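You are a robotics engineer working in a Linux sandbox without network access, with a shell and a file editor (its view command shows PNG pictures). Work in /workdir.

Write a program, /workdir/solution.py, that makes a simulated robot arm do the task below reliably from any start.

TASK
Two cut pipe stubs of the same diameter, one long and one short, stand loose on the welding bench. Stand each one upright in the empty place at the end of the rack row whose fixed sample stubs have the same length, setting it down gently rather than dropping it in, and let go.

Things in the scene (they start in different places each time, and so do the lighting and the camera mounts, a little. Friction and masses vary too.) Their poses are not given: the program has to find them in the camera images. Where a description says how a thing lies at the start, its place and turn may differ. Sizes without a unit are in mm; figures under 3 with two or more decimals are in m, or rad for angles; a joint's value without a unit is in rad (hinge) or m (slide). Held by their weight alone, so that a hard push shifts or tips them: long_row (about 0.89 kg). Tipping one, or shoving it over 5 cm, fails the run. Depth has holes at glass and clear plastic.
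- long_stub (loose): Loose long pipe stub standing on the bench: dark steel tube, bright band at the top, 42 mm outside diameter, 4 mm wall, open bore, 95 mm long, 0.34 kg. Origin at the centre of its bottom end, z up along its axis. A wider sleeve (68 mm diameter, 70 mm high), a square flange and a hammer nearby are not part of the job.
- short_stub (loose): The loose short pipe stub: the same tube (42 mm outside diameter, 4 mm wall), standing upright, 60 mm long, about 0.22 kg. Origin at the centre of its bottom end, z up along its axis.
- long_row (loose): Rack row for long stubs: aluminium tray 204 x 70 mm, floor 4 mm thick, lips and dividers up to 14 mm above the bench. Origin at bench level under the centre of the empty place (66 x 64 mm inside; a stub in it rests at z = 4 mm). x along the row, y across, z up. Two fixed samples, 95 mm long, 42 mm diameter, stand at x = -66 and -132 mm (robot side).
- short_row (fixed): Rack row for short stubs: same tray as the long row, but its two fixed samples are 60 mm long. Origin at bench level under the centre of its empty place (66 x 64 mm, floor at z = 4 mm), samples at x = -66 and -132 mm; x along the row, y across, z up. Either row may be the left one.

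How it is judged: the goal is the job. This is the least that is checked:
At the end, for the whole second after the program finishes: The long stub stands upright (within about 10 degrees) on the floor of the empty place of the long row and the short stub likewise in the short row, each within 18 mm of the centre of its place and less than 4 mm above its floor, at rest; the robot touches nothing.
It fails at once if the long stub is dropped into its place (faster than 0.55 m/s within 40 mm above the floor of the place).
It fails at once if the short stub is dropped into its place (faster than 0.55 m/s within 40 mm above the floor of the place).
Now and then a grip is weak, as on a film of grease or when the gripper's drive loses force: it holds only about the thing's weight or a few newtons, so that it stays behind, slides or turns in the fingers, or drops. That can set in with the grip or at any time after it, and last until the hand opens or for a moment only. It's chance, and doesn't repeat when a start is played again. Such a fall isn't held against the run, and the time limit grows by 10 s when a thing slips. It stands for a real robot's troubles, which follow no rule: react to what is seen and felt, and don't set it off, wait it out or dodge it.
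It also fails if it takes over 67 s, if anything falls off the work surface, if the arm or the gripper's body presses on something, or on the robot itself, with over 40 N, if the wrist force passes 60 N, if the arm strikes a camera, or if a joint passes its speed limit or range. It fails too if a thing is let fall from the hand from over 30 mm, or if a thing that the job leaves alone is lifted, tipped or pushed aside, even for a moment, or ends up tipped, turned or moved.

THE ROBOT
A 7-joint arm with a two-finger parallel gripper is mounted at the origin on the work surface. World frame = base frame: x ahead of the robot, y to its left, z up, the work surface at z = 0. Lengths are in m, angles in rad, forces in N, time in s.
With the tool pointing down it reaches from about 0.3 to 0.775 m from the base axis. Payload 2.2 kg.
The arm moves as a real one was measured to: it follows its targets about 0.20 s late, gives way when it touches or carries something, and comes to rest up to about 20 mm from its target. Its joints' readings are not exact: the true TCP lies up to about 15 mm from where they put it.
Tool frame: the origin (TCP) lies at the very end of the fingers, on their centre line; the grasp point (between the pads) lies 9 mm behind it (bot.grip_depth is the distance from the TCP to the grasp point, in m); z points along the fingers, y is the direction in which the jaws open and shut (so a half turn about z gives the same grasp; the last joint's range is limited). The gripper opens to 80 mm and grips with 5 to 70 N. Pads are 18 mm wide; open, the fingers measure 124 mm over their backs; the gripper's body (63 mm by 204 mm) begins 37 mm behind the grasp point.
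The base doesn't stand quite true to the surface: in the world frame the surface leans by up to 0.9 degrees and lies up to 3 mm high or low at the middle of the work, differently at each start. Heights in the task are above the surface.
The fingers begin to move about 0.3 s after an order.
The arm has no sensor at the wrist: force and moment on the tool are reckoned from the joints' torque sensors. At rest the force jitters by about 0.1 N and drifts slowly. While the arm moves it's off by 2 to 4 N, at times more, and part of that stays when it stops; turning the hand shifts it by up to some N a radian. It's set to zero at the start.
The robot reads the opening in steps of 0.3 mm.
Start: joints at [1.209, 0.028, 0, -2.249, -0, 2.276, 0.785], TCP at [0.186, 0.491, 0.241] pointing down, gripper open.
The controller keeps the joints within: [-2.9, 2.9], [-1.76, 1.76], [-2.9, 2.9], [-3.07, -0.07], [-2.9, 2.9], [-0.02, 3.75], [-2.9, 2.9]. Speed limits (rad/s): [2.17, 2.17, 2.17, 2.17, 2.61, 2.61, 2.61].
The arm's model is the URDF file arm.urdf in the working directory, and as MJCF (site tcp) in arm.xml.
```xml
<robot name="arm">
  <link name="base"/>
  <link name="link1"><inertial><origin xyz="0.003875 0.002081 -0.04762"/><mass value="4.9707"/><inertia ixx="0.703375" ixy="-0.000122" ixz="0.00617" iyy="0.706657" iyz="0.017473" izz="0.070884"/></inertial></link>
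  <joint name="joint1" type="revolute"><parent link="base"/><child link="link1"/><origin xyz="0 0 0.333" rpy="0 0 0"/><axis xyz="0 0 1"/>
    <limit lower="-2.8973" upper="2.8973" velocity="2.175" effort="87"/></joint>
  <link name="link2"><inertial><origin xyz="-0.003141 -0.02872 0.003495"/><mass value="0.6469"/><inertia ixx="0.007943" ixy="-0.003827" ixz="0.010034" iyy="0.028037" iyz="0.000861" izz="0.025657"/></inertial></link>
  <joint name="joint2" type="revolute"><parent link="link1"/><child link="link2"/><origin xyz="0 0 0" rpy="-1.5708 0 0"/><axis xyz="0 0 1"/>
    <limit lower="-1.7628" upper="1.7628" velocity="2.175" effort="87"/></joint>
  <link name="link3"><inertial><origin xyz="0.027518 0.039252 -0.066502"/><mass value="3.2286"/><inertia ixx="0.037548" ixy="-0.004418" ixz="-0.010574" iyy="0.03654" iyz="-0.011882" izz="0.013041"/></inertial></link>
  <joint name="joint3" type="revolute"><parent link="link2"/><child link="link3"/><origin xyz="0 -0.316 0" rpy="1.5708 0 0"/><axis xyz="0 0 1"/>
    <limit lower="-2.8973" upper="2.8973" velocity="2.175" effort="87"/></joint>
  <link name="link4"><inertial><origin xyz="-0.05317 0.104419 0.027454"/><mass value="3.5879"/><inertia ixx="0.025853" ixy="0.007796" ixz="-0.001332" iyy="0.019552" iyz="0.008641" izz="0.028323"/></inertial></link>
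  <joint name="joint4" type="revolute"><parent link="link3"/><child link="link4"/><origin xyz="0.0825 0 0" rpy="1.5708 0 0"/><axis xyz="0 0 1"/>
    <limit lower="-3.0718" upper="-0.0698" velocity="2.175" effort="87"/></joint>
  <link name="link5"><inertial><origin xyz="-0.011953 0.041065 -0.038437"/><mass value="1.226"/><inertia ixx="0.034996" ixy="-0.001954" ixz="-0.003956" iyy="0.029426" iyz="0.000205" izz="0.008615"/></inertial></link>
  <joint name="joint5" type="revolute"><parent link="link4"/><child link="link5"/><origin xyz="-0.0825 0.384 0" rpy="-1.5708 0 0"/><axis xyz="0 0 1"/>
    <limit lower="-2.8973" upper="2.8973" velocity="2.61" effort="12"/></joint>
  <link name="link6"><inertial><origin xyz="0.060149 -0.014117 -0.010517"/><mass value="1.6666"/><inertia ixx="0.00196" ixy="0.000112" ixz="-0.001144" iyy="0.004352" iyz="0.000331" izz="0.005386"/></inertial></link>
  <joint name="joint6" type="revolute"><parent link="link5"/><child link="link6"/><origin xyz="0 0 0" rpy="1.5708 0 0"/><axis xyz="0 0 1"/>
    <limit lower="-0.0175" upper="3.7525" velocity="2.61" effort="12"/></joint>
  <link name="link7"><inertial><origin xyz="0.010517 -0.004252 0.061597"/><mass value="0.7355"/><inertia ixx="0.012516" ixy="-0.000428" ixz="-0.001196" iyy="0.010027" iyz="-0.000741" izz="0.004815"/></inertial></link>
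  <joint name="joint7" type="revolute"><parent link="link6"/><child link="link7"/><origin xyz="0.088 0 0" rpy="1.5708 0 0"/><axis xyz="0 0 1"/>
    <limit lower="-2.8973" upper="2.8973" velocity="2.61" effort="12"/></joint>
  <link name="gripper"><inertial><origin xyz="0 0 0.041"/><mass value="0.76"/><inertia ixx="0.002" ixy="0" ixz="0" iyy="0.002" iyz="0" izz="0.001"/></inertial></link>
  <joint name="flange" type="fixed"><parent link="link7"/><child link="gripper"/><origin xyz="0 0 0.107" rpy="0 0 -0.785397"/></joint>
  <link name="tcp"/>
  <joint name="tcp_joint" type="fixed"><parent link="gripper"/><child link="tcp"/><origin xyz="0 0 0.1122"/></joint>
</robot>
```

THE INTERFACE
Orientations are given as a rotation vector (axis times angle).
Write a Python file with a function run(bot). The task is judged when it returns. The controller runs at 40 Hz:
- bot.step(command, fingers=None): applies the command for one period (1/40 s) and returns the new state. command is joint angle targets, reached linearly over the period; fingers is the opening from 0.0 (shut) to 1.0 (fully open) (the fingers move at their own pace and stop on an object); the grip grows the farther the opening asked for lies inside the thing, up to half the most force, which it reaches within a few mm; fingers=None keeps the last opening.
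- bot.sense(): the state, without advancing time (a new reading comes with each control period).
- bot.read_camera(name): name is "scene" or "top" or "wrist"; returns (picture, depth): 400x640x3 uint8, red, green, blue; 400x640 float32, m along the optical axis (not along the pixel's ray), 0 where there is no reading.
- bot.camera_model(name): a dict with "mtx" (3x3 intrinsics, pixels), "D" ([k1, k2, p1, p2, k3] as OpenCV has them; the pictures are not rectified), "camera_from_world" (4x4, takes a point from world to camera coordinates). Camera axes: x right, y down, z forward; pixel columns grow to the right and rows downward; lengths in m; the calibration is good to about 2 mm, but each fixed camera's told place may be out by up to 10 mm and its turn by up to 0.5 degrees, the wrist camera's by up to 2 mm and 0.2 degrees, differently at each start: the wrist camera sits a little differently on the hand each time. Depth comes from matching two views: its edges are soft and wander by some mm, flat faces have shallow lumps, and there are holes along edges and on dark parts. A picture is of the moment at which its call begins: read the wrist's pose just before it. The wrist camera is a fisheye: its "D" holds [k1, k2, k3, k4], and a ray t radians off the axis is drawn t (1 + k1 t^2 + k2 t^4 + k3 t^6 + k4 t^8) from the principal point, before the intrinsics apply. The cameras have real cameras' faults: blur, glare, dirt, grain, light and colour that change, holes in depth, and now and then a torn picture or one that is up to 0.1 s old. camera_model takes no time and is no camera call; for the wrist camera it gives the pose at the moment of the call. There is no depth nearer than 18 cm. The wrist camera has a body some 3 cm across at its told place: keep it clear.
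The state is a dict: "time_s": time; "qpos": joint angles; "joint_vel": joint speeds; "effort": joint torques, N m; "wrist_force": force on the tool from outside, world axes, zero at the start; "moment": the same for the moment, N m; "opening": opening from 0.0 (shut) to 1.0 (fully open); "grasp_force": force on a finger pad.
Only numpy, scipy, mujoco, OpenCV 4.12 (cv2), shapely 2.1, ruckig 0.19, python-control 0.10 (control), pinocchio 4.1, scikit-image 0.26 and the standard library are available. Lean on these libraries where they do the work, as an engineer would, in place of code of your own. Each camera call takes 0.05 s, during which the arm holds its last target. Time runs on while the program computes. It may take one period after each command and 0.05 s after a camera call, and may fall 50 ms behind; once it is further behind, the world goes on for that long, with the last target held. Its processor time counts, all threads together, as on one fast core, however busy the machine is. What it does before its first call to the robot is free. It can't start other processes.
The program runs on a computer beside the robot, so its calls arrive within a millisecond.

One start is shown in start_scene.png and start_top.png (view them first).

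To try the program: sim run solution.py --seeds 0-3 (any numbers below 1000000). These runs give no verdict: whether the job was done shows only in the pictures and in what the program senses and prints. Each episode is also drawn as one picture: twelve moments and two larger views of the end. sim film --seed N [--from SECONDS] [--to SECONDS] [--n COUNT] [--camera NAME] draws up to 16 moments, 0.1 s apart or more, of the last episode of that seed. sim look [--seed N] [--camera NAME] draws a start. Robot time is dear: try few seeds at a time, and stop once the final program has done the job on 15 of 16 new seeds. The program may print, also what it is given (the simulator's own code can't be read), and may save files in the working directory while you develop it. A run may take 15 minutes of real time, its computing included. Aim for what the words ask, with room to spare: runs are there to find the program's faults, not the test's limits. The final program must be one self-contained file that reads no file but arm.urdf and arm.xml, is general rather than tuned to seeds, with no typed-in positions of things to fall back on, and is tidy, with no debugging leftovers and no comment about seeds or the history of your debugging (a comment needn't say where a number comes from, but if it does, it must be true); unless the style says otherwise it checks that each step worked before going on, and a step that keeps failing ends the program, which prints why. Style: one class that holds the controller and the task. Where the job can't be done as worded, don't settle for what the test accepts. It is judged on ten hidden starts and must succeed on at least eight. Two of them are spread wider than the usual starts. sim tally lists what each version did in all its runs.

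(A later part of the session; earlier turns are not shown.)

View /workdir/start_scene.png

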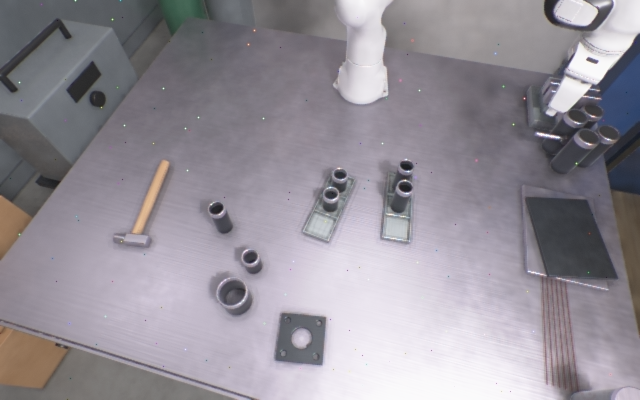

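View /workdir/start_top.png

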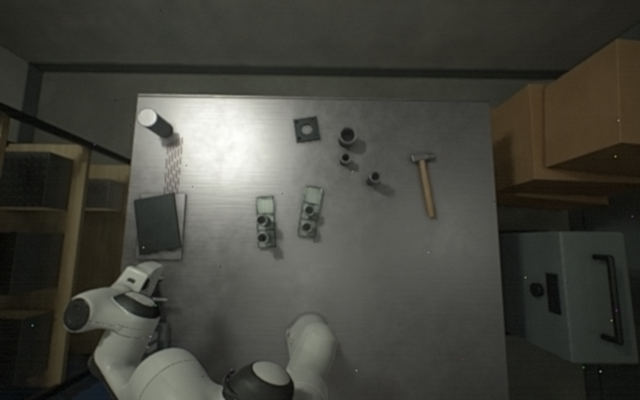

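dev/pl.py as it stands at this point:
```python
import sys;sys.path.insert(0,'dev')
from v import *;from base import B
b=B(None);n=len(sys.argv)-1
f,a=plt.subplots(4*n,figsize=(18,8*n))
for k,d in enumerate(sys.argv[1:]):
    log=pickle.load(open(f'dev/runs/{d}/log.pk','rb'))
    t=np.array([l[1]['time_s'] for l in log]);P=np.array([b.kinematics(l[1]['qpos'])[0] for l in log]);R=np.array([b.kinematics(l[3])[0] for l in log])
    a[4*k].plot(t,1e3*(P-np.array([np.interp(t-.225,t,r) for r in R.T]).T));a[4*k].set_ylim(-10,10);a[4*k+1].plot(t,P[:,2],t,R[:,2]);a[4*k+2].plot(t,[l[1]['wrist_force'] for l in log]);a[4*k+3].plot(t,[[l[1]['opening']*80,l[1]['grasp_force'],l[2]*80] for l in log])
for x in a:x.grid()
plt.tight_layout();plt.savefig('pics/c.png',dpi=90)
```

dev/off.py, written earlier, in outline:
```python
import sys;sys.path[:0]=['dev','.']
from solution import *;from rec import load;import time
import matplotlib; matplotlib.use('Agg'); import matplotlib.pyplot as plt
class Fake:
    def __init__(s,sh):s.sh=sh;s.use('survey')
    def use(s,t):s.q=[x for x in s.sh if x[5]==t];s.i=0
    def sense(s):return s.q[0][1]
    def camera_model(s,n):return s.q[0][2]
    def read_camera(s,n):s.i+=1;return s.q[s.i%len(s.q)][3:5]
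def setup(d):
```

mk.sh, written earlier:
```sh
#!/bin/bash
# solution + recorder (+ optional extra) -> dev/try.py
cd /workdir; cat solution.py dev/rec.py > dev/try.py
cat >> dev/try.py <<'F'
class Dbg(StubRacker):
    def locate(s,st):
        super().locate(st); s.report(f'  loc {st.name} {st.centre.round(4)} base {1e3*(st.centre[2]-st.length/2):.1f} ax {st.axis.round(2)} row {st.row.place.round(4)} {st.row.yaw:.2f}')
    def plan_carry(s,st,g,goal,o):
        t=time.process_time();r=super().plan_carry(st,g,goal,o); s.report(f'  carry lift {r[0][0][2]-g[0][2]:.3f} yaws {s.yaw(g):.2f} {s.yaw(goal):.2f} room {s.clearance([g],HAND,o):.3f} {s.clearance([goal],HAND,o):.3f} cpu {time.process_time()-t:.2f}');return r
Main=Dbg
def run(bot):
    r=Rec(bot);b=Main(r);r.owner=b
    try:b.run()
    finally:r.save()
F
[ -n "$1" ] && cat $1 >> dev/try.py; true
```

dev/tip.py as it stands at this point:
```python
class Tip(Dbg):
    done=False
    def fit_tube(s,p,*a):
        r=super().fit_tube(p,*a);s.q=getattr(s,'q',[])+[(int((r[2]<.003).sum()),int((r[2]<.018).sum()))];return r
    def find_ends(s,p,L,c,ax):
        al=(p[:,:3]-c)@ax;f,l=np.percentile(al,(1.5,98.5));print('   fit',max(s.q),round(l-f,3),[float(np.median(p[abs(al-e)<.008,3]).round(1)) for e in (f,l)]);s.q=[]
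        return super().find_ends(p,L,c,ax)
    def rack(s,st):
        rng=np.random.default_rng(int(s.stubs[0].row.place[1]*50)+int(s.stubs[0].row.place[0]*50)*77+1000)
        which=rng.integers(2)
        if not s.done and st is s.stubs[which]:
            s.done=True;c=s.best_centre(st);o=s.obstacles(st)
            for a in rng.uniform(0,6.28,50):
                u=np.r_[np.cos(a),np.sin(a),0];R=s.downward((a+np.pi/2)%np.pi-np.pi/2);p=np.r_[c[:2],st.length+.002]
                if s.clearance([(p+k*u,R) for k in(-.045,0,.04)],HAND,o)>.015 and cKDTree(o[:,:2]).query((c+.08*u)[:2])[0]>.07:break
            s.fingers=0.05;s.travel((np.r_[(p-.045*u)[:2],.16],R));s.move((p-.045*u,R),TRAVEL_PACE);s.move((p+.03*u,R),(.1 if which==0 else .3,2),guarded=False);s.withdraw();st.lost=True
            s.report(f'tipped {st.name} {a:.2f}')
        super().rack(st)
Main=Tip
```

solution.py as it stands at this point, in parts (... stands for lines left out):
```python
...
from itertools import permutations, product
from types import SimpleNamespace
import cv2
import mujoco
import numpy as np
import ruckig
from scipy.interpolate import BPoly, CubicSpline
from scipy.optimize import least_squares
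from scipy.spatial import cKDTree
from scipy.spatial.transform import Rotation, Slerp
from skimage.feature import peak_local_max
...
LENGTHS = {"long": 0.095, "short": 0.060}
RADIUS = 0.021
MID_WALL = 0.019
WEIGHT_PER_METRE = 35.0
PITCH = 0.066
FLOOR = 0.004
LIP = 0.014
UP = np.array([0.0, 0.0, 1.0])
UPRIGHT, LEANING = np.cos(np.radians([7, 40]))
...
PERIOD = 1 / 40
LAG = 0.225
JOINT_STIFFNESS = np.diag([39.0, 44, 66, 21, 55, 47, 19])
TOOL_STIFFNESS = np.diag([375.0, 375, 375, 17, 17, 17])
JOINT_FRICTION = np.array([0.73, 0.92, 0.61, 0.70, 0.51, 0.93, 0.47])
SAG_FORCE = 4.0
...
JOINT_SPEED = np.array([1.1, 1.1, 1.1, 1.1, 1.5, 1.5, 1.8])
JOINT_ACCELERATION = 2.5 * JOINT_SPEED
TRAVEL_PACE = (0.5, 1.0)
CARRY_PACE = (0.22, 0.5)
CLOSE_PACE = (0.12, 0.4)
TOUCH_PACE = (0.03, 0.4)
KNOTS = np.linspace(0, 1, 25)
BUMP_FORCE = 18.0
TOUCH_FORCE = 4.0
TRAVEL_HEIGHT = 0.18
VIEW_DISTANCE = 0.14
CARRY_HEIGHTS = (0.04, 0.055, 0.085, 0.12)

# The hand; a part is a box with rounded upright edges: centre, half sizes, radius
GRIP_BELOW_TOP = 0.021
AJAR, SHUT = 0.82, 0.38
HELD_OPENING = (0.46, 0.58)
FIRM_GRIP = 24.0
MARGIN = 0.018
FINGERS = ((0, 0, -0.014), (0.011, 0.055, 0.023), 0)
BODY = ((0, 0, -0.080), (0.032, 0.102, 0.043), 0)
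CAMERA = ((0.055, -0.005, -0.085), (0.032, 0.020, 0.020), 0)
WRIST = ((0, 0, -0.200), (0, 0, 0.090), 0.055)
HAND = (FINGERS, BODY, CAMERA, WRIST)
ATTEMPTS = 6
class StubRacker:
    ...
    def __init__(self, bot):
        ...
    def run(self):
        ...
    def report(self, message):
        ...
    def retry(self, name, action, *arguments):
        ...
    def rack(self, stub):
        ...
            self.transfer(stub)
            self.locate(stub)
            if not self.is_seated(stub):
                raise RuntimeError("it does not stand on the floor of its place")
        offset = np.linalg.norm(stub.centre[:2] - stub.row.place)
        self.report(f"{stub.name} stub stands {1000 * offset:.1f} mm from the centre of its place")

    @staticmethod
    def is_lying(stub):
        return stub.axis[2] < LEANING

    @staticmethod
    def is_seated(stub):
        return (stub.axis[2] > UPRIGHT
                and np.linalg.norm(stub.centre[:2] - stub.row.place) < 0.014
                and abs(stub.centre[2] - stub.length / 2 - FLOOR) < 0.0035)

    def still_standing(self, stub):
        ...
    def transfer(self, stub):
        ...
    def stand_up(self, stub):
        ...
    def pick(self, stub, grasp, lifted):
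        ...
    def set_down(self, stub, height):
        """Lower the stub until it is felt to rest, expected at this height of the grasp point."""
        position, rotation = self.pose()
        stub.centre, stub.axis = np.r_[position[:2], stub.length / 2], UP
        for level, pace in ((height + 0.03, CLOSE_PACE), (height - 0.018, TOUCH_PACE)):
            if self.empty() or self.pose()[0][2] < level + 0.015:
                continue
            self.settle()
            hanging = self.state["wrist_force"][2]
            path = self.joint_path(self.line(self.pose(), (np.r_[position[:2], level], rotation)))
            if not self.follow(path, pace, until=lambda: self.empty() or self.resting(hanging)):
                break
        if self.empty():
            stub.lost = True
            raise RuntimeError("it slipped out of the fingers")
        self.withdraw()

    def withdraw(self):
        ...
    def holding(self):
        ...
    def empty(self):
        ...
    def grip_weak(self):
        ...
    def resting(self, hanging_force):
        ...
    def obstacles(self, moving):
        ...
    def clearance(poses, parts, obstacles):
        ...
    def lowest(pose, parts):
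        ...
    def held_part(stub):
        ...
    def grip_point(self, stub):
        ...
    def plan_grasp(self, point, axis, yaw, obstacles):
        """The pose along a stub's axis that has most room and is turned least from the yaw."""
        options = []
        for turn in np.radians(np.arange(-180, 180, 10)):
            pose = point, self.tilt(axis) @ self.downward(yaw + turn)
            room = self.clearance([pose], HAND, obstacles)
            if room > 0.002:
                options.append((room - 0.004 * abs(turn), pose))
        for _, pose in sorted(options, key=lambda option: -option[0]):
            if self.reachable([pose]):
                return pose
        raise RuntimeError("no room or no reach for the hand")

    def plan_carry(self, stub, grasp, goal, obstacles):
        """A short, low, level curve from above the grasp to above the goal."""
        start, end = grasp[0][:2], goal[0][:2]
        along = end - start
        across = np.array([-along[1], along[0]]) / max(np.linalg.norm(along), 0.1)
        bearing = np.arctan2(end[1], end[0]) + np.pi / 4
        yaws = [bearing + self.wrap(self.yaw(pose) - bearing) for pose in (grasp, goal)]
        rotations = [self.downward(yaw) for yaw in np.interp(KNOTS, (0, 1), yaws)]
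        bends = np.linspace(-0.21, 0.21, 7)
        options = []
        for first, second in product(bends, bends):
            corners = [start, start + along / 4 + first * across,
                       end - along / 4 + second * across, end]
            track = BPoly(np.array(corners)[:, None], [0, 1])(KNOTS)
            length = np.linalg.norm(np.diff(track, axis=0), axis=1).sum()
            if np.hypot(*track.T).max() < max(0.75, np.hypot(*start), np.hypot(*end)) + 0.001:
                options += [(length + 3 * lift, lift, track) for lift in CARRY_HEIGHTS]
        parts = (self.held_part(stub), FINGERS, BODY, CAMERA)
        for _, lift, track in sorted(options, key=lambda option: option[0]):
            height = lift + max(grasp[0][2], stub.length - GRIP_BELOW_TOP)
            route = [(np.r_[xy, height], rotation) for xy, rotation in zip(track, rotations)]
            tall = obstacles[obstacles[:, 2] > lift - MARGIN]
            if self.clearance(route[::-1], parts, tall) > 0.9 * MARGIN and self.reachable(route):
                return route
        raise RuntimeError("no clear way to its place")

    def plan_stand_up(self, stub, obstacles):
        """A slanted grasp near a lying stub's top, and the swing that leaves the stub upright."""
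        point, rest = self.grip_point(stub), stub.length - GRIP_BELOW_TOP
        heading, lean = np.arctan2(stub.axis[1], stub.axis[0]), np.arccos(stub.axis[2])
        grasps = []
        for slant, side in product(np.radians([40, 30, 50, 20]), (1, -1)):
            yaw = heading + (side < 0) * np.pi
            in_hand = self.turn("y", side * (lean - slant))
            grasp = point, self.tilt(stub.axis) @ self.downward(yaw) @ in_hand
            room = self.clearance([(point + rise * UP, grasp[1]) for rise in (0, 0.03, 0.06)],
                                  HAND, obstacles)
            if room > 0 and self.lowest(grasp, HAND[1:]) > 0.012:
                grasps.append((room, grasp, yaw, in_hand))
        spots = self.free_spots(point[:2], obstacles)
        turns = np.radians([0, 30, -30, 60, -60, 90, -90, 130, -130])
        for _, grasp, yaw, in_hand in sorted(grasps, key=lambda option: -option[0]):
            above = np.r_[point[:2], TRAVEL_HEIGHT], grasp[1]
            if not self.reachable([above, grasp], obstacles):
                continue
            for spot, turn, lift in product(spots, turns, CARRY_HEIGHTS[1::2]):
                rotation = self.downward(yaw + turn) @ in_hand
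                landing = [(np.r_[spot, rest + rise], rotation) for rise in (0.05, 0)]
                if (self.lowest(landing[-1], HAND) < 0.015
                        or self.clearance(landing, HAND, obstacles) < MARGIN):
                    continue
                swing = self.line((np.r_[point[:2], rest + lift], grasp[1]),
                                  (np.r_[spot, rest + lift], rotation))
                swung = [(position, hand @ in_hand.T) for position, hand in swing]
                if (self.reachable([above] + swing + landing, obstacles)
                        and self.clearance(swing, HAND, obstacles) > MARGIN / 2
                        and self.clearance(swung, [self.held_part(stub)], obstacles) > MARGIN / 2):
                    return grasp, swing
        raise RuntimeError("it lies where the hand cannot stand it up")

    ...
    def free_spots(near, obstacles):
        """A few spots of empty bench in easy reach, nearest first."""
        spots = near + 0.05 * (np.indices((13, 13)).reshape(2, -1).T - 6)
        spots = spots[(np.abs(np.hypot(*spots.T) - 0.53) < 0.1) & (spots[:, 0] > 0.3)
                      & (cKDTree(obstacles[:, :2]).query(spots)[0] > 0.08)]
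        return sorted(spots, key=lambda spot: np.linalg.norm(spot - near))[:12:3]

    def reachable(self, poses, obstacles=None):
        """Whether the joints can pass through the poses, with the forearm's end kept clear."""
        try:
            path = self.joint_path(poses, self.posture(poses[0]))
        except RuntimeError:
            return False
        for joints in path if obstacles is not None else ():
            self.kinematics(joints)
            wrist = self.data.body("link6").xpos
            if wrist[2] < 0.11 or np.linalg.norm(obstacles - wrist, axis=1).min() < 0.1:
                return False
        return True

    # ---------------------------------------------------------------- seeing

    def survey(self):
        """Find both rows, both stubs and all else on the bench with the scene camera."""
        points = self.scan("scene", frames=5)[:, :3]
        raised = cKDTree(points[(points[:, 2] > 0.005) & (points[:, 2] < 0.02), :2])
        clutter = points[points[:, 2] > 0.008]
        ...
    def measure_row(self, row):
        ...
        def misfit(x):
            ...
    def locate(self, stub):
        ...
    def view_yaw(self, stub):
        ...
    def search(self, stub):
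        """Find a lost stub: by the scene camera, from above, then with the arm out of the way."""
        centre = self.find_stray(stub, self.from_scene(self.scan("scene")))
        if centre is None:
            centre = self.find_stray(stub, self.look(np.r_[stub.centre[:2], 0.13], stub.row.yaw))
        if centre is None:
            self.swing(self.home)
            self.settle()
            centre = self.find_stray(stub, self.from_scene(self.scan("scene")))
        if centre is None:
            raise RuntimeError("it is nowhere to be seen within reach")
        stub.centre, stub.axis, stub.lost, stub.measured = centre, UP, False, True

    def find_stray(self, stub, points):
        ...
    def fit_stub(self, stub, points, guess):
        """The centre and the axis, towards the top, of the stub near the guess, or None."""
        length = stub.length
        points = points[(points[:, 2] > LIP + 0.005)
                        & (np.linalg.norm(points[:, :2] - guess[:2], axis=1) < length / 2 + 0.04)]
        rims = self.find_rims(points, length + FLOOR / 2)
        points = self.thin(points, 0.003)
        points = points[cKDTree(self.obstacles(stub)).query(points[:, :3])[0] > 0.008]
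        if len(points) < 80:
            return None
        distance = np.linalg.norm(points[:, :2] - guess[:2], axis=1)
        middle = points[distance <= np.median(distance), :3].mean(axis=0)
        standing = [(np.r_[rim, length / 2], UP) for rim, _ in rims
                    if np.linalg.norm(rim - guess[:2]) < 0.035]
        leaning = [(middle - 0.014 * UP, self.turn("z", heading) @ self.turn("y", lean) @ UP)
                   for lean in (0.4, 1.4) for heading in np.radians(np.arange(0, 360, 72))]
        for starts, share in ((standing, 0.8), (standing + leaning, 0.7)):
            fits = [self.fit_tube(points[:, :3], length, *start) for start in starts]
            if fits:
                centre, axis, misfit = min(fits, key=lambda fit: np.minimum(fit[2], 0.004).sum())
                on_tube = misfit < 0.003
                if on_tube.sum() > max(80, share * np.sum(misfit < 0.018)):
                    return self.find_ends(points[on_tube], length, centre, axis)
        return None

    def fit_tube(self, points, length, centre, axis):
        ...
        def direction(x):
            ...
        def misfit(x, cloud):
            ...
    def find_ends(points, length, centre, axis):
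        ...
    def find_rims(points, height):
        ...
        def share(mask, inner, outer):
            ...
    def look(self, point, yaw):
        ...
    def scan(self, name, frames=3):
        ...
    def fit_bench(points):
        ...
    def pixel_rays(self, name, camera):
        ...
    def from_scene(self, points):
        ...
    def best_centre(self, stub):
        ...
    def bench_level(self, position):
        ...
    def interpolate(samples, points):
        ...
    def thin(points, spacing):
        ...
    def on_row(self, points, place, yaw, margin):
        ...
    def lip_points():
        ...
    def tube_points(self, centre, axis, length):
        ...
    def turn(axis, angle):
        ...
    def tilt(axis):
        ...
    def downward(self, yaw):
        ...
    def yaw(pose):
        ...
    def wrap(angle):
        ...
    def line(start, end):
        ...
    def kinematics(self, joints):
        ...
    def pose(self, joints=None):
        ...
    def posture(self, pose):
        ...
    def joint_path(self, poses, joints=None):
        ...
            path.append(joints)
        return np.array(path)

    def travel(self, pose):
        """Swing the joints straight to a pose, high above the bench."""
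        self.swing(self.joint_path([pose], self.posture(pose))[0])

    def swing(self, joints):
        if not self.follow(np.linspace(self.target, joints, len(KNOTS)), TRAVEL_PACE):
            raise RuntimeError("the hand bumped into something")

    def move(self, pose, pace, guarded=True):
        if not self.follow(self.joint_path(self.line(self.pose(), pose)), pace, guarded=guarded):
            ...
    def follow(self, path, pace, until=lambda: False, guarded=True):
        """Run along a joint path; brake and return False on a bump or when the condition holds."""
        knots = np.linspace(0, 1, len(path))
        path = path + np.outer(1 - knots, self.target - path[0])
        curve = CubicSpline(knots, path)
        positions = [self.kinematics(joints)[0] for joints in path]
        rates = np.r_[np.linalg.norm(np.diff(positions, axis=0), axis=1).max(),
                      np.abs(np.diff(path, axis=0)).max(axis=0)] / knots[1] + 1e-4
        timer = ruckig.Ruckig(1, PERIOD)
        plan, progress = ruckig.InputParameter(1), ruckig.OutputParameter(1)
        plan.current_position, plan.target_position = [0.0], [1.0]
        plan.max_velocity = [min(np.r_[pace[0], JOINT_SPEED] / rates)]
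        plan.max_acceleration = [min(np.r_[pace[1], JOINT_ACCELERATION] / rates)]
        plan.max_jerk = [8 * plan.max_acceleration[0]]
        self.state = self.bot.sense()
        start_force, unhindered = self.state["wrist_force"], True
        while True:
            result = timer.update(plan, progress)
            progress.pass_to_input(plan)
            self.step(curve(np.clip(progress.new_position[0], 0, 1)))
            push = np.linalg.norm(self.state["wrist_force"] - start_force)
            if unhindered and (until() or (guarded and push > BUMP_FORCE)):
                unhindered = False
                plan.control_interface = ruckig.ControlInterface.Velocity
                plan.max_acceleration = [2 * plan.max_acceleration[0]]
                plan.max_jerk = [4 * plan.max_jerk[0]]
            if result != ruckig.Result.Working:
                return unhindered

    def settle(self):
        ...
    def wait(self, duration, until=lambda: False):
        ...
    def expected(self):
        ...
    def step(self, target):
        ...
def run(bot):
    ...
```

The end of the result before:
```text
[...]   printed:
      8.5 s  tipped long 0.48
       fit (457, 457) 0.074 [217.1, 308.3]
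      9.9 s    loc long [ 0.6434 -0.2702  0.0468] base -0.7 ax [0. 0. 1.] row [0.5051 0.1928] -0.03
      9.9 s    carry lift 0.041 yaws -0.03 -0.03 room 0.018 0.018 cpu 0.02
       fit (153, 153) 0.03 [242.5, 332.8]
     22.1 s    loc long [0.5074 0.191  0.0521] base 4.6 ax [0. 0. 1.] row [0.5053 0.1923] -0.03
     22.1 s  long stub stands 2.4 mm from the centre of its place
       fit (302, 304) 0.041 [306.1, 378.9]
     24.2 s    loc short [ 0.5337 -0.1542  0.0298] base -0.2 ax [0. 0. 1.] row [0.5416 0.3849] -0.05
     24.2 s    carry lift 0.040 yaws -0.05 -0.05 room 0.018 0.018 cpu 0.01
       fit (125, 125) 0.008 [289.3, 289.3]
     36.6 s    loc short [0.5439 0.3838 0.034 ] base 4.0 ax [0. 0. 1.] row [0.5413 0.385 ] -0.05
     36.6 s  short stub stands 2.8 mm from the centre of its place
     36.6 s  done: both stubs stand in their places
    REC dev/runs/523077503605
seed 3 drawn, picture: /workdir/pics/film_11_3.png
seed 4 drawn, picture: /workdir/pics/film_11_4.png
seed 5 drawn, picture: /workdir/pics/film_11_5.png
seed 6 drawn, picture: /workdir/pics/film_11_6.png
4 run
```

```bash
cd /workdir; python dev/pl.py 564314590810
```

View /workdir/pics/c.png

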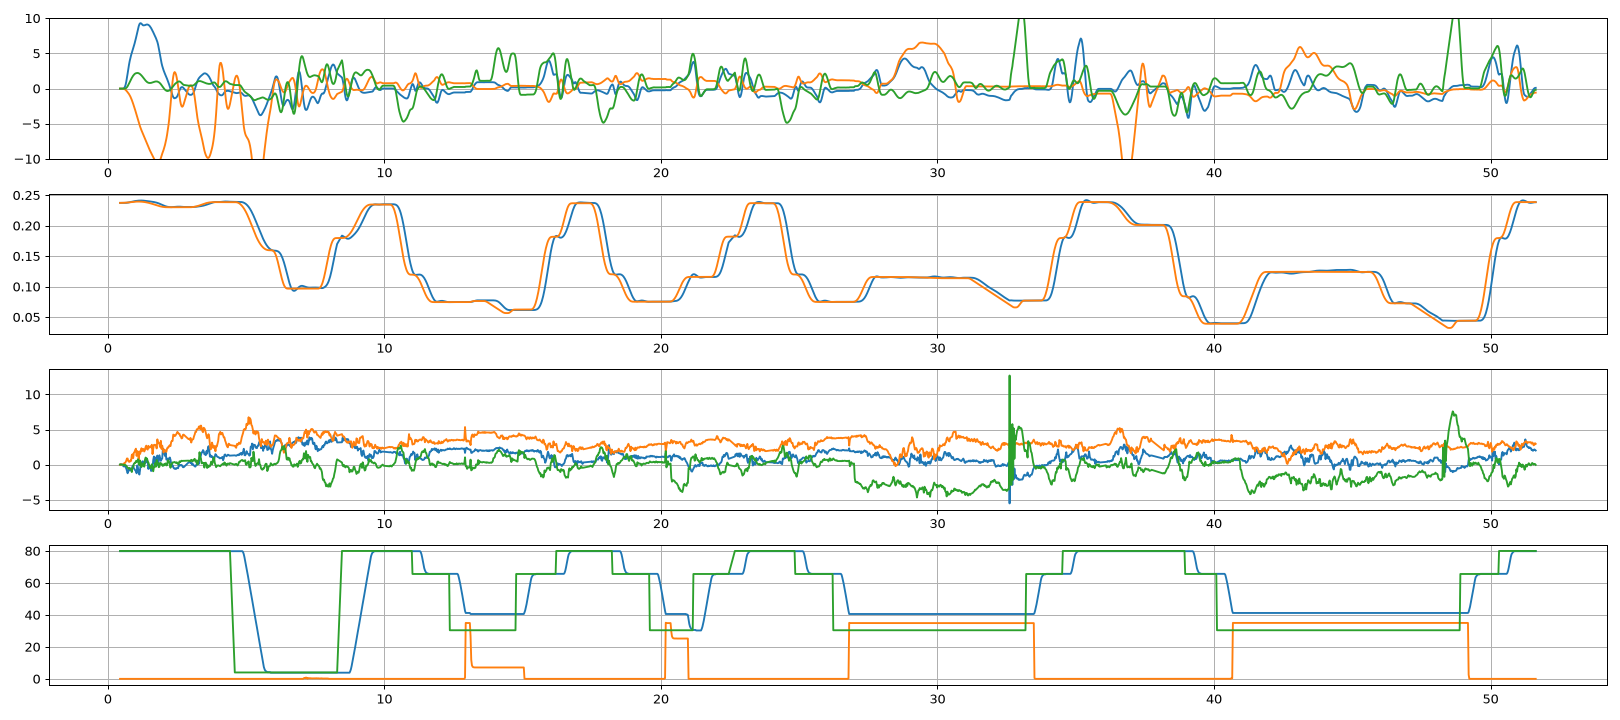

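```bash
cd /workdir; python - <<'E'
import glob,pickle,numpy as np
for d in glob.glob('dev/runs/*'):
    log=pickle.load(open(d+'/log.pk','rb'));f=np.array([l[1]['grasp_force'] for l in log]);m=np.convolve(f>5,np.ones(7),'same')==7
    print(d,np.percentile(f[m],[0,1,50,100]).round(1))
s=open('solution.py').read()
s=s.replace("FIRM_GRIP = 24.0","FIRM_GRIP = 32.0").replace("height - 0.018","height - 0.015").replace("len(points) < 80","len(points) < 60").replace("max(80, share","max(60, share")
open('solution.py','w').write(s)
s=open('dev/tip.py').read()
a=s.index("            s.done=True");b=s.index("            s.report(f'tipped")
s=s[:a]+"""            s.done=True;s.locate(st);c=st.centre;o=s.obstacles(st);p=s.grip_point(st);rest=st.length-.021
            for a in rng.uniform(0,6.28,80):
                u=np.r_[np.cos(a),np.sin(a),0];ax=np.cross(UP,u);D=s.downward((a+np.pi/2)%np.pi-np.pi/2)
                R=Rotation.from_rotvec(-.3*ax).as_matrix()@D;R2=Rotation.from_rotvec(.65*ax).as_matrix()@D;p2=np.r_[p[:2],rest*np.cos(.95)+.021*np.sin(.95)+.001]
                if s.clearance([(p,R),(p2,R2)],HAND,o)>.015 and cKDTree(o[:,:2]).query([(c+k*u)[:2] for k in(-.06,.03)])[0].min()>.05 and s.reachable([(np.r_[p[:2],.18],R),(p,R),(p2,R2),(np.r_[p[:2],.18],R2)]):break
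            s.travel((np.r_[p[:2],.16],R));s.pick(st,(p,R),(p+.015*UP,R));s.move((p2+.015*UP,R2),TRAVEL_PACE);s.move((p2,R2),CLOSE_PACE);s.wait(.2);s.withdraw();st.lost=True
"""+s[b:]
open('dev/tip.py','w').write(s)
E
dev/mk.sh dev/tip.py; sim run dev/try.py --seeds 3,7,8,9
```

```text
dev/runs/521261991576 [35. 35. 35. 35.]
dev/runs/376184134263 [35.  35.  35.3 35.3]
dev/runs/977460093249 [35. 35. 35. 35.]
dev/runs/977333506418 [35. 35. 35. 35.]
dev/runs/564314590810 [ 7.1  7.1 34.9 35. ]
dev/runs/523077503605 [35. 35. 35. 35.]
dev/runs/975752553798 [34.8 34.8 34.9 35. ]
dev/runs/523890625366 [35.  35.  35.  35.6]
dev/runs/338877707529 [ 6.9  7.6 14.8 34.9]
seed 3: ran (67.71 s, 0.96 s of it while the program computed)
  peaks (forces smoothed over 0.04 s; joint_speed as a share of its limit): {'wrist_N': 8.97, 'joint_speed': 0.7}
  printed:
       fit (470, 473) 0.074 [76.1, 153.0]
      6.1 s    loc long [ 0.4958 -0.1679  0.0466] base -0.9 ax [0. 0. 1.] row [0.6111 0.3324] 0.03
      6.1 s    carry lift 0.041 yaws 0.03 0.03 room 0.018 0.018 cpu 0.04
       fit (146, 146) 0.058 [158.1, 222.9]
     18.6 s    loc long [0.6137 0.3321 0.0513] base 3.8 ax [0. 0. 1.] row [0.6111 0.3327] 0.03
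     18.6 s  long stub stands 2.7 mm from the centre of its place
       fit (355, 369) 0.041 [60.7, 160.7]
     21.4 s    loc short [ 0.6022 -0.3266  0.0298] base -0.2 ax [0. 0. 1.] row [0.6101 0.1423] -0.10
     29.4 s  tipped short 4.10
       fit (500, 502) 0.058 [134.6, 64.3]
       fit (492, 493) 0.057 [68.1, 133.3]
     32.2 s    loc short [ 0.5963 -0.328   0.0226] base -7.4 ax [-0.57 -0.82 -0.  ] row [0.6101 0.1423] -0.10
     32.2 s  short stub lies on its side
       fit (316, 318) 0.041 [65.1, 174.7]
     54.2 s    loc short [ 0.4953 -0.2384  0.0299] base -0.1 ax [0. 0. 1.] row [0.6101 0.1423] -0.10
     54.2 s    carry lift 0.040 yaws -0.10 -0.10 room 0.018 0.018 cpu 0.01
       fit (162, 162) 0.04 [142.8, 221.2]
     65.9 s    loc short [0.6116 0.1414 0.0342] base 4.2 ax [0. 0. 1.] row [0.6099 0.1433] -0.10
     65.9 s  short stub stands 2.6 mm from the centre of its place
     65.9 s  done: both stubs stand in their places
    REC dev/runs/701174580579
seed 7: ran (78.0 s, 1.1 s of it while the program computed)
  peaks (forces smoothed over 0.04 s; joint_speed as a share of its limit): {'wrist_N': 8.95, 'joint_speed': 0.67}
  printed:
       fit (471, 472) 0.074 [110.2, 197.9]
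      6.3 s    loc long [ 0.4563 -0.1565  0.047 ] base -0.5 ax [0. 0. 1.] row [0.6235 0.3643] -0.08
     16.0 s  tipped long 0.34
       fit (759, 760) 0.091 [168.6, 80.7]
       fit (761, 761) 0.091 [166.7, 99.9]
     18.7 s    loc long [ 0.4441 -0.1576  0.0227] base -24.8 ax [0.95 0.32 0.  ] row [0.6235 0.3643] -0.08
     18.7 s  long stub lies on its side
     28.6 s  long stub: it did not come up freely and firmly held
       fit (742, 742) 0.091 [178.6, 91.3]
       fit (761, 762) 0.091 [100.5, 171.9]
     31.3 s    loc long [ 0.4446 -0.1588  0.0226] base -24.9 ax [0.95 0.3  0.  ] row [0.6235 0.3643] -0.08
     31.3 s  long stub lies on its side
       fit (403, 403) 0.073 [97.3, 193.3]
     48.3 s    loc long [ 0.4728 -0.1547  0.0468] base -0.7 ax [0. 0. 1.] row [0.6235 0.3643] -0.08
     48.3 s    carry lift 0.041 yaws -0.08 -0.08 room 0.018 0.018 cpu 0.06
       fit (157, 158) 0.054 [185.3, 255.0]
     60.8 s    loc long [0.6254 0.3653 0.0515] base 4.0 ax [0. 0. 1.] row [0.6235 0.3643] -0.08
     60.8 s  long stub stands 2.1 mm from the centre of its place
       fit (345, 350) 0.041 [89.3, 198.3]
     63.7 s    loc short [ 0.6013 -0.3556  0.03  ] base -0.0 ax [0. 0. 1.] row [0.6485 0.183 ] 0.10
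     63.7 s    carry lift 0.040 yaws 0.10 0.10 room 0.018 0.018 cpu 0.01
       fit (117, 117) 0.008 [245.3, 245.7]
     76.2 s    loc short [0.6523 0.1826 0.0349] base 4.9 ax [0. 0. 1.] row [0.6483 0.184 ] 0.10
     76.2 s  short stub stands 4.3 mm from the centre of its place
     76.2 s  done: both stubs stand in their places
    REC dev/runs/717074726062
seed 8: ran (67.98 s, 0.71 s of it while the program computed)
  peaks (forces smoothed over 0.04 s; joint_speed as a share of its limit): {'wrist_N': 8.05, 'joint_speed': 0.58}
  printed:
       fit (417, 427) 0.074 [119.1, 214.3]
      5.8 s    loc long [ 0.5221 -0.0747  0.0464] base -1.1 ax [0. 0. 1.] row [0.4848 0.2401] 0.09
     13.9 s  tipped long 0.05
       fit (757, 757) 0.091 [125.7, 212.7]
       fit (724, 724) 0.091 [198.4, 111.4]
     16.7 s    loc long [ 0.5107 -0.1014  0.0224] base -25.1 ax [ 1.    0.01 -0.  ] row [0.4848 0.2401] 0.09
     16.7 s  long stub lies on its side
       fit (394, 395) 0.072 [121.3, 215.6]
     38.7 s    loc long [ 0.5401 -0.1055  0.0469] base -0.6 ax [0. 0. 1.] row [0.4848 0.2401] 0.09
     38.7 s    carry lift 0.041 yaws 0.09 0.09 room 0.018 0.018 cpu 0.01
       fit (151, 151) 0.032 [215.7, 278.1]
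     50.0 s    loc long [0.4863 0.2395 0.052 ] base 4.5 ax [0. 0. 1.] row [0.4842 0.241 ] 0.09
     50.0 s  long stub stands 2.6 mm from the centre of its place
       fit (307, 311) 0.041 [116.0, 284.7]
     52.8 s    loc short [ 0.5957 -0.3447  0.0301] base 0.1 ax [0. 0. 1.] row [0.5283 0.3978] -0.04
     52.8 s    carry lift 0.040 yaws -0.04 -0.04 room 0.018 0.018 cpu 0.02
       fit (117, 117) 0.007 [381.2, 381.2]
     66.3 s    loc short [0.5327 0.3972 0.0339] base 3.9 ax [0. 0. 1.] row [0.5279 0.398 ] -0.04
     66.3 s  short stub stands 4.9 mm from the centre of its place
     66.3 s  done: both stubs stand in their places
    REC dev/runs/706045087123
seed 9: stopped at 87.00 s: out of time (87.0 s, 1.06 s of it while the program computed)
  peaks (forces smoothed over 0.04 s; joint_speed as a share of its limit): {'wrist_N': 8.13, 'joint_speed': 0.67}
  printed:
       fit (433, 433) 0.074 [175.2, 288.0]
      6.6 s    loc long [ 0.4894 -0.3336  0.0466] base -0.9 ax [0. 0. 1.] row [0.5499 0.3308] 0.09
     14.8 s  tipped long 5.39
       fit (749, 750) 0.091 [161.9, 262.1]
       fit (750, 751) 0.091 [261.2, 159.1]
     17.6 s    loc long [ 0.4816 -0.3261  0.0225] base -25.0 ax [ 0.62 -0.79  0.01] row [0.5499 0.3308] 0.09
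     17.6 s  long stub lies on its side
     25.0 s  long stub: it did not come up freely and firmly held
       fit (717, 717) 0.091 [175.1, 266.1]
       fit (748, 748) 0.091 [170.6, 258.5]
     28.1 s    loc long [ 0.4832 -0.3254  0.0225] base -25.0 ax [ 0.61 -0.79  0.  ] row [0.5499 0.3308] 0.09
     28.1 s  long stub lies on its side
     35.9 s  long stub: it did not come up freely and firmly held
       fit (730, 731) 0.091 [267.2, 167.4]
       fit (757, 757) 0.091 [164.3, 257.7]
     39.0 s    loc long [ 0.4833 -0.3252  0.0226] base -24.9 ax [ 0.61 -0.8   0.  ] row [0.5499 0.3308] 0.09
     39.0 s  long stub lies on its side
       fit (347, 349) 0.073 [176.2, 277.4]
     60.7 s    loc long [ 0.5008 -0.3528  0.0464] base -1.1 ax [0. 0. 1.] row [0.5499 0.3308] 0.09
     60.7 s    carry lift 0.041 yaws 0.09 0.09 room 0.018 0.018 cpu 0.02
       fit (133, 133) 0.015 [224.2, 326.3]
     74.1 s    loc long [0.5533 0.3291 0.0516] base 4.1 ax [0. 0. 1.] row [0.5495 0.3312] 0.09
     74.1 s  long stub stands 4.3 mm from the centre of its place
       fit (319, 320) 0.041 [147.4, 305.6]
     76.8 s    loc short [ 0.436  -0.1781  0.0309] base 0.9 ax [0. 0. 1.] row [0.5615 0.1229] 0.13
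     76.8 s    carry lift 0.040 yaws 0.13 0.13 room 0.018 0.018 cpu 0.04
    REC dev/runs/737463924416
seed 3 drawn, picture: /workdir/pics/film_15_3.png
seed 7 drawn, picture: /workdir/pics/film_15_7.png
seed 8 drawn, picture: /workdir/pics/film_15_8.png
seed 9 drawn, picture: /workdir/pics/film_15_9.png
4 run
```

```bash
cd /workdir; python dev/pl.py 737463924416 717074726062; sim film --seed 3 --from 32 --to 54 --n 16
```

View /workdir/pics/c.png

```text
picture: /workdir/pics/part_0_3.png
```

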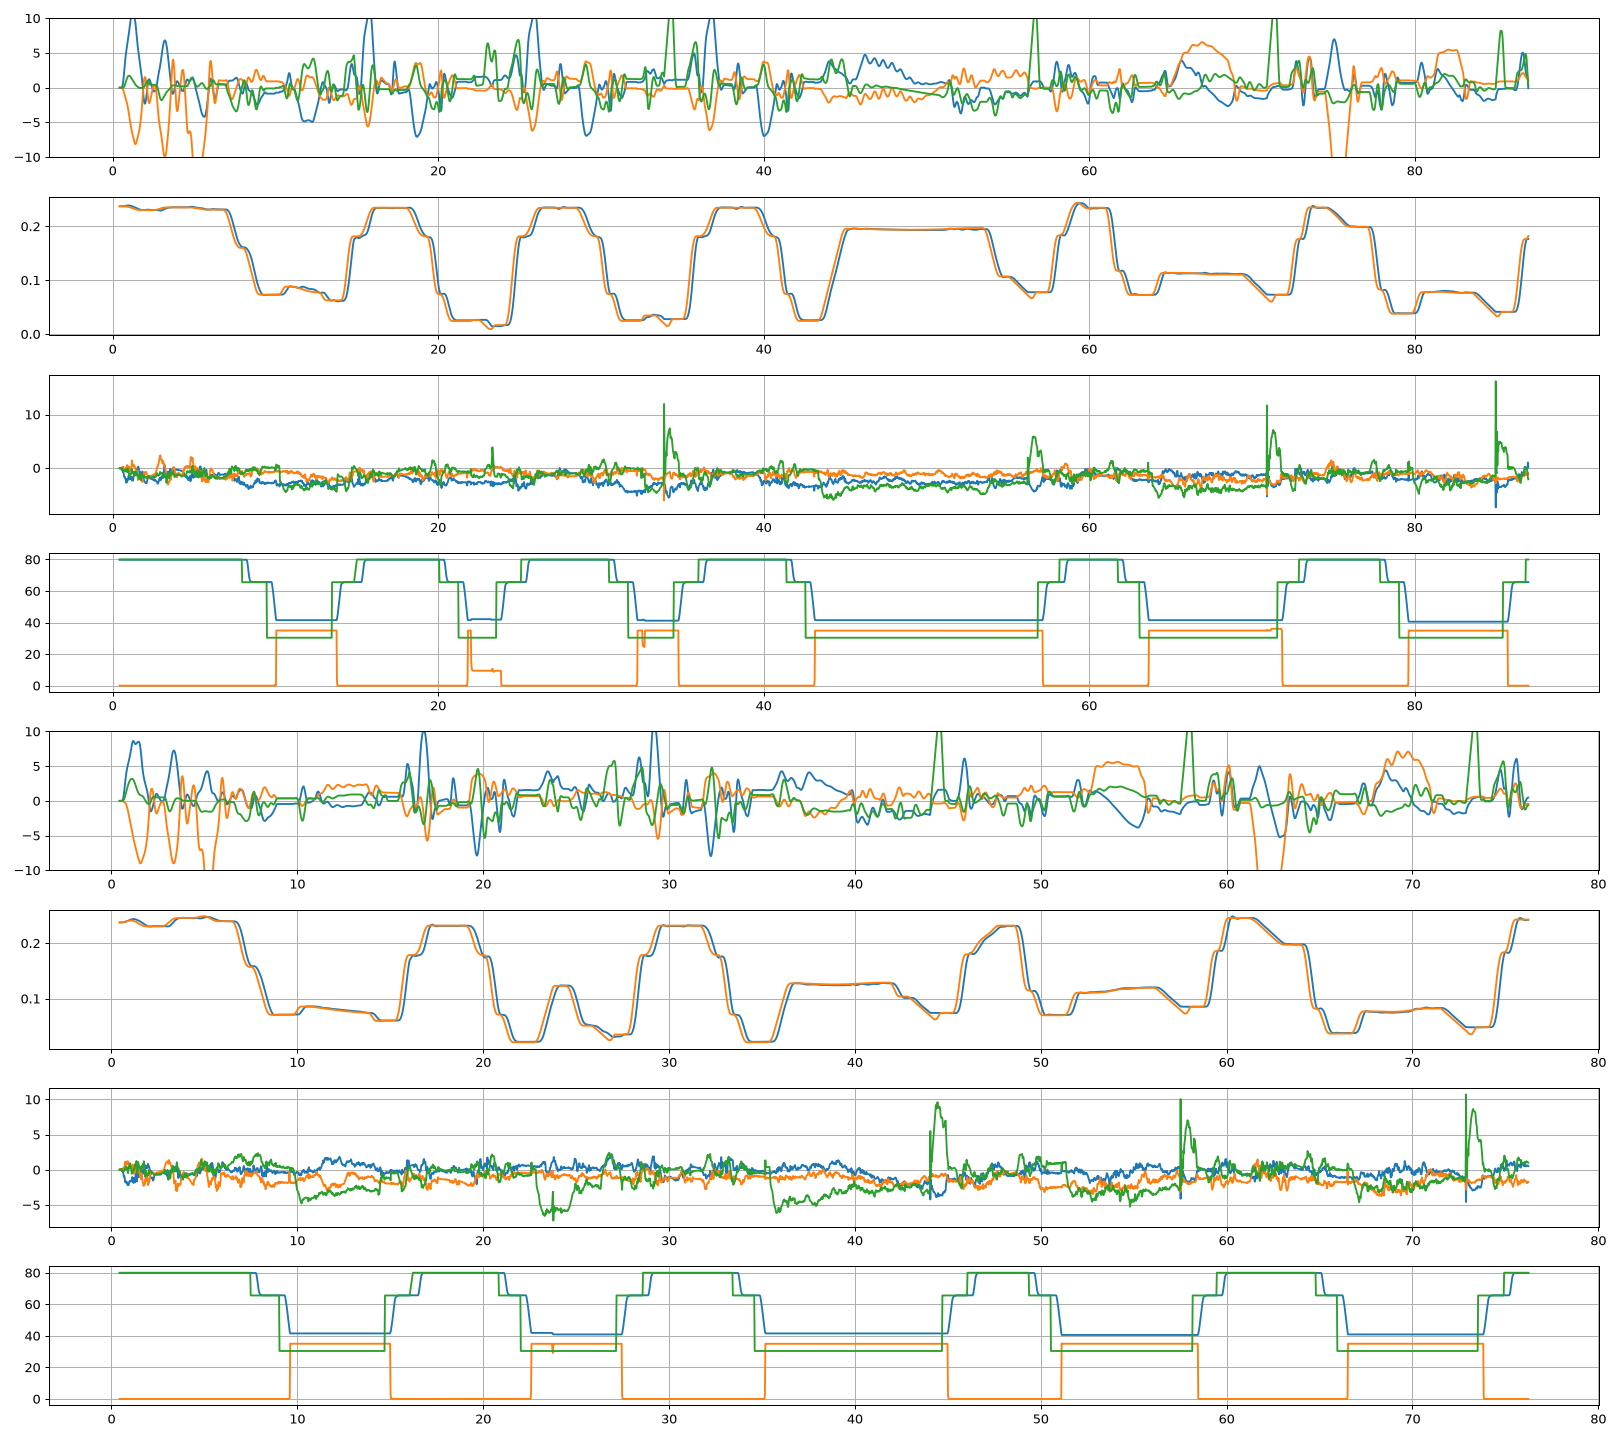

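```bash
cd /workdir; python - <<'E'
s=open('solution.py').read()
def rep(a,b):
    global s
    assert s.count(a)==1,a
    s=s.replace(a,b)
a=s.index("        spots = self.free_spots(point[:2], obstacles)");b=s.index("    @staticmethod\n    def free_spots")
s=s[:a]+'''        plans = []
        for _, grasp, yaw, in_hand in sorted(grasps, key=lambda option: -option[0]):
            for duration, swing in self.swings(stub, grasp, yaw, in_hand, obstacles):
                if duration < QUICK_SWING:
                    return grasp, swing
                plans.append((duration, grasp, swing))
            if len(plans) >= 8:
                break
        if not plans:
            raise RuntimeError("it lies where the hand cannot stand it up")
        return min(plans, key=lambda plan: plan[0])[1:]

    def swings(self, stub, grasp, yaw, in_hand, obstacles):
        """Clear ways, with their rough durations, from above the grasp to above a free spot."""
        point, rest = grasp[0][:2], stub.length - GRIP_BELOW_TOP
        above = np.r_[point, TRAVEL_HEIGHT], grasp[1]
        if self.try_path([above, grasp], obstacles) is None:
            return
        turns = np.radians([0, 30, -30, 60, -60, 90, -90, 130, -130])
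        for spot, turn in product(self.free_spots(point, obstacles), turns):
            rotation = self.downward(yaw + turn) @ in_hand
            landing = [(np.r_[spot, rest + rise], rotation) for rise in (0.05, 0)]
            if (self.lowest(landing[-1], HAND) < 0.015
                    or self.clearance(landing, HAND, obstacles) < MARGIN):
                continue
            for lift in CARRY_HEIGHTS[1::2]:
                swing = self.line((np.r_[point, rest + lift], grasp[1]),
                                  (np.r_[spot, rest + lift], rotation))
                swung = [(position, hand @ in_hand.T) for position, hand in swing[::2]]
                if min(self.clearance(swing[::2], HAND, obstacles),
                       self.clearance(swung, [self.held_part(stub)], obstacles)) > 0.7 * MARGIN:
                    path = self.try_path([above] + swing + landing, obstacles)
                    if path is not None:
                        yield np.abs(np.diff(path, axis=0) / JOINT_SPEED).max(axis=1).sum(), swing
                        break

'''+s[b:]
rep("        point, rest = self.grip_point(stub), stub.length - GRIP_BELOW_TOP\n","        point = self.grip_point(stub)\n")
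a=s.index("    def reachable(");b=s.index("    # ---------------------------------------------------------------- seeing")
s=s[:a]+'''    def try_path(self, poses, obstacles):
        """The joint path through the poses; None if out of reach or the forearm is not clear."""
        try:
            path = self.joint_path(poses, self.posture(poses[0]))
        except RuntimeError:
            return None
        for joints in path:
            self.kinematics(joints)
            wrist = self.data.body("link6").xpos
            if wrist[2] < 0.11 or np.linalg.norm(obstacles - wrist, axis=1).min() < 0.1:
                return None
        return path

'''+s[b:]
rep("if self.reachable([pose]):","if self.try_path([pose], obstacles) is not None:")
rep("""            if self.clearance(route[::-1], parts, tall) > 0.9 * MARGIN and self.reachable(route):
""","""            if (self.clearance(route[::-1], parts, tall) > 0.9 * MARGIN
                    and self.try_path(route, obstacles) is not None):
""")
rep("CARRY_HEIGHTS = (0.04, 0.055, 0.085, 0.12)\n","CARRY_HEIGHTS = (0.04, 0.055, 0.085, 0.12)\nQUICK_SWING = 2.4\n")
rep("""        knots = np.linspace(0, 1, len(path))
        path = path + np.outer(1 - knots, self.target - path[0])
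        curve = CubicSpline(knots, path)
        positions = [self.kinematics(joints)[0] for joints in path]
        rates = np.r_[np.linalg.norm(np.diff(positions, axis=0), axis=1).max(),
                      np.abs(np.diff(path, axis=0)).max(axis=0)] / knots[1] + 1e-4
""","""        path = path + np.linspace(self.target - path[0], 0, len(path))
        positions = [self.kinematics(joints)[0] for joints in path]
        strides = np.c_[np.linalg.norm(np.diff(positions, axis=0), axis=1),
                        np.abs(np.diff(path, axis=0))] + 1e-6
        speeds = np.r_[pace[0], JOINT_SPEED]
        shares = np.linalg.norm(strides / speeds, 4, axis=1)
        shares /= shares.sum()
        curve = CubicSpline(np.r_[0, np.cumsum(shares)], path)
        rates = (strides / shares[:, None]).max(axis=0)
""")
rep("[min(np.r_[pace[0], JOINT_SPEED] / rates)]","[min(speeds / rates)]")
s=s.replace("self.swing(","self.move_joints(").replace("def swing(","def move_joints(").replace("Swing the joints straight","Move the joints straight")
open('solution.py','w').write(s)
s=open('dev/tip.py').read().replace("s.reachable([(np.r_[p[:2],.18],R),(p,R),(p2,R2),(np.r_[p[:2],.18],R2)])","s.try_path([(np.r_[p[:2],.18],R),(p,R),(p2,R2),(np.r_[p[:2],.18],R2)],o) is not None")
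open('dev/tip.py','w').write(s)
E
cat > dev/off2.py <<'E'
from off import *
rng=np.random.default_rng(0)
for d in ('338877707529','376184134263'):
    f,b=setup(d);R=[]
    for i in range(80):
        s=b.stubs[i%2];keep=s.centre,s.axis;o=b.obstacles(s);T=cKDTree(o[:,:2])
        while 1:
            a=rng.uniform(0,6.28);s.axis=np.r_[np.cos(a),np.sin(a),0];s.centre=np.r_[rng.uniform(.4,.72),rng.uniform(-.4,.3),.022]
            if T.query(b.tube_points(s.centre,s.axis,s.length)[:,:2])[0].min()>.003 and np.hypot(*s.centre[:2])<.75:break
        t=time.time()
        try:
            g,sw=b.plan_stand_up(s,o);t=time.time()-t;p=b.try_path([(np.r_[g[0][:2],.18],g[1])]+sw,o);R.append((t,np.abs(np.diff(p,axis=0)/JOINT_SPEED).max(1).sum(),b.clearance([g],HAND,o)))
        except RuntimeError as e:print('fail',s.name,s.centre.round(2),s.axis.round(1),round(time.time()-t,2))
        s.centre,s.axis=keep
    print(len(R),np.percentile(R,[5,50,90,100],axis=0).round(3))
E
OMP_NUM_THREADS=1 python dev/off2.py | grep -v namespace
```

View /workdir/pics/part_0_3.png

```text
fail short [0.52 0.3  0.02] [-0.7 -0.7  0. ] 0.0
fail short [ 0.47 -0.36  0.02] [ 0.3 -1.   0. ] 0.0
fail short [ 0.7  -0.14  0.02] [0.3 0.9 0. ] 0.0
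fail long [ 0.71 -0.05  0.02] [-0.9  0.4  0. ] 0.0
fail long [0.44 0.11 0.02] [ 0.9 -0.4  0. ] 0.0
fail long [ 0.7  -0.21  0.02] [ 0.3 -0.9  0. ] 0.01
fail short [0.54 0.25 0.02] [-1.  -0.2  0. ] 0.0
fail long [ 0.63 -0.39  0.02] [1.  0.2 0. ] 0.02
fail short [ 0.47 -0.31  0.02] [ 0.8 -0.6  0. ] 0.01
fail long [ 0.52 -0.01  0.02] [ 1.  -0.3  0. ] 0.0
fail short [ 0.67 -0.3   0.02] [-0.8 -0.6  0. ] 0.01
fail short [0.44 0.21 0.02] [ 0.9 -0.3  0. ] 0.0
fail short [0.7  0.12 0.02] [ 1.  -0.3  0. ] 0.0
fail short [ 0.63 -0.28  0.02] [-0.5 -0.9  0. ] 0.01
fail short [0.59 0.27 0.02] [-0.9 -0.5  0. ] 0.0
fail long [0.42 0.21 0.02] [0.9 0.4 0. ] 0.0
fail short [ 0.56 -0.29  0.02] [-0.7 -0.7  0. ] 0.0
fail short [0.56 0.29 0.02] [ 0.4 -0.9  0. ] 0.0
fail long [0.71 0.16 0.02] [0.4 0.9 0. ] 0.0
fail short [0.66 0.29 0.02] [-0.3 -1.   0. ] 0.29
fail long [0.54 0.29 0.02] [ 0.6 -0.8  0. ] 0.0
fail long [ 0.46 -0.04  0.02] [ 0.9 -0.3  0. ] 0.0
fail long [ 0.59 -0.07  0.02] [ 0.4 -0.9  0. ] 0.0
fail long [ 0.66 -0.27  0.02] [ 0.9 -0.5  0. ] 0.02
fail short [ 0.64 -0.32  0.02] [-0.5 -0.9  0. ] 0.0
fail long [ 0.67 -0.06  0.02] [-1.  -0.2  0. ] 0.0
54 [[0.027 1.164 0.003]
 [0.065 1.931 0.018]
 [0.198 2.174 0.018]
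 [0.468 2.26  0.018]]
fail long [ 0.7  -0.22  0.02] [ 0.7 -0.7  0. ] 0.0
fail long [0.69 0.27 0.02] [ 1.  -0.2  0. ] 0.02
fail short [0.48 0.25 0.02] [-0.6 -0.8  0. ] 0.0
fail short [0.49 0.   0.02] [0.4 0.9 0. ] 0.0
fail short [ 0.5  -0.04  0.02] [ 0.7 -0.7  0. ] 0.0
fail long [ 0.63 -0.3   0.02] [-0.8 -0.6  0. ] 0.01
fail short [ 0.63 -0.    0.02] [-0.2  1.   0. ] 0.0
fail short [0.58 0.04 0.02] [-0.5 -0.9  0. ] 0.0
fail short [0.61 0.06 0.02] [-0.8 -0.6  0. ] 0.0
fail short [0.56 0.1  0.02] [ 0. -1.  0.] 0.01
fail long [0.44 0.06 0.02] [-0.9  0.4  0. ] 0.0
fail short [ 0.52 -0.05  0.02] [-0.4  0.9  0. ] 0.0
fail long [ 0.66 -0.28  0.02] [-1.   0.2  0. ] 0.0
fail long [ 0.66 -0.31  0.02] [ 0.9 -0.4  0. ] 0.02
fail short [ 0.65 -0.07  0.02] [-0.8  0.6  0. ] 0.0
fail long [0.72 0.17 0.02] [1.  0.2 0. ] 0.02
fail short [0.5  0.11 0.02] [-1.   0.2  0. ] 0.0
fail long [ 0.5  -0.29  0.02] [ 0.6 -0.8  0. ] 0.0
fail short [ 0.69 -0.2   0.02] [ 1.  -0.1  0. ] 0.01
61 [[0.028 1.187 0.004]
 [0.046 1.953 0.018]
 [0.197 2.24  0.018]
 [0.995 2.294 0.018]]
```

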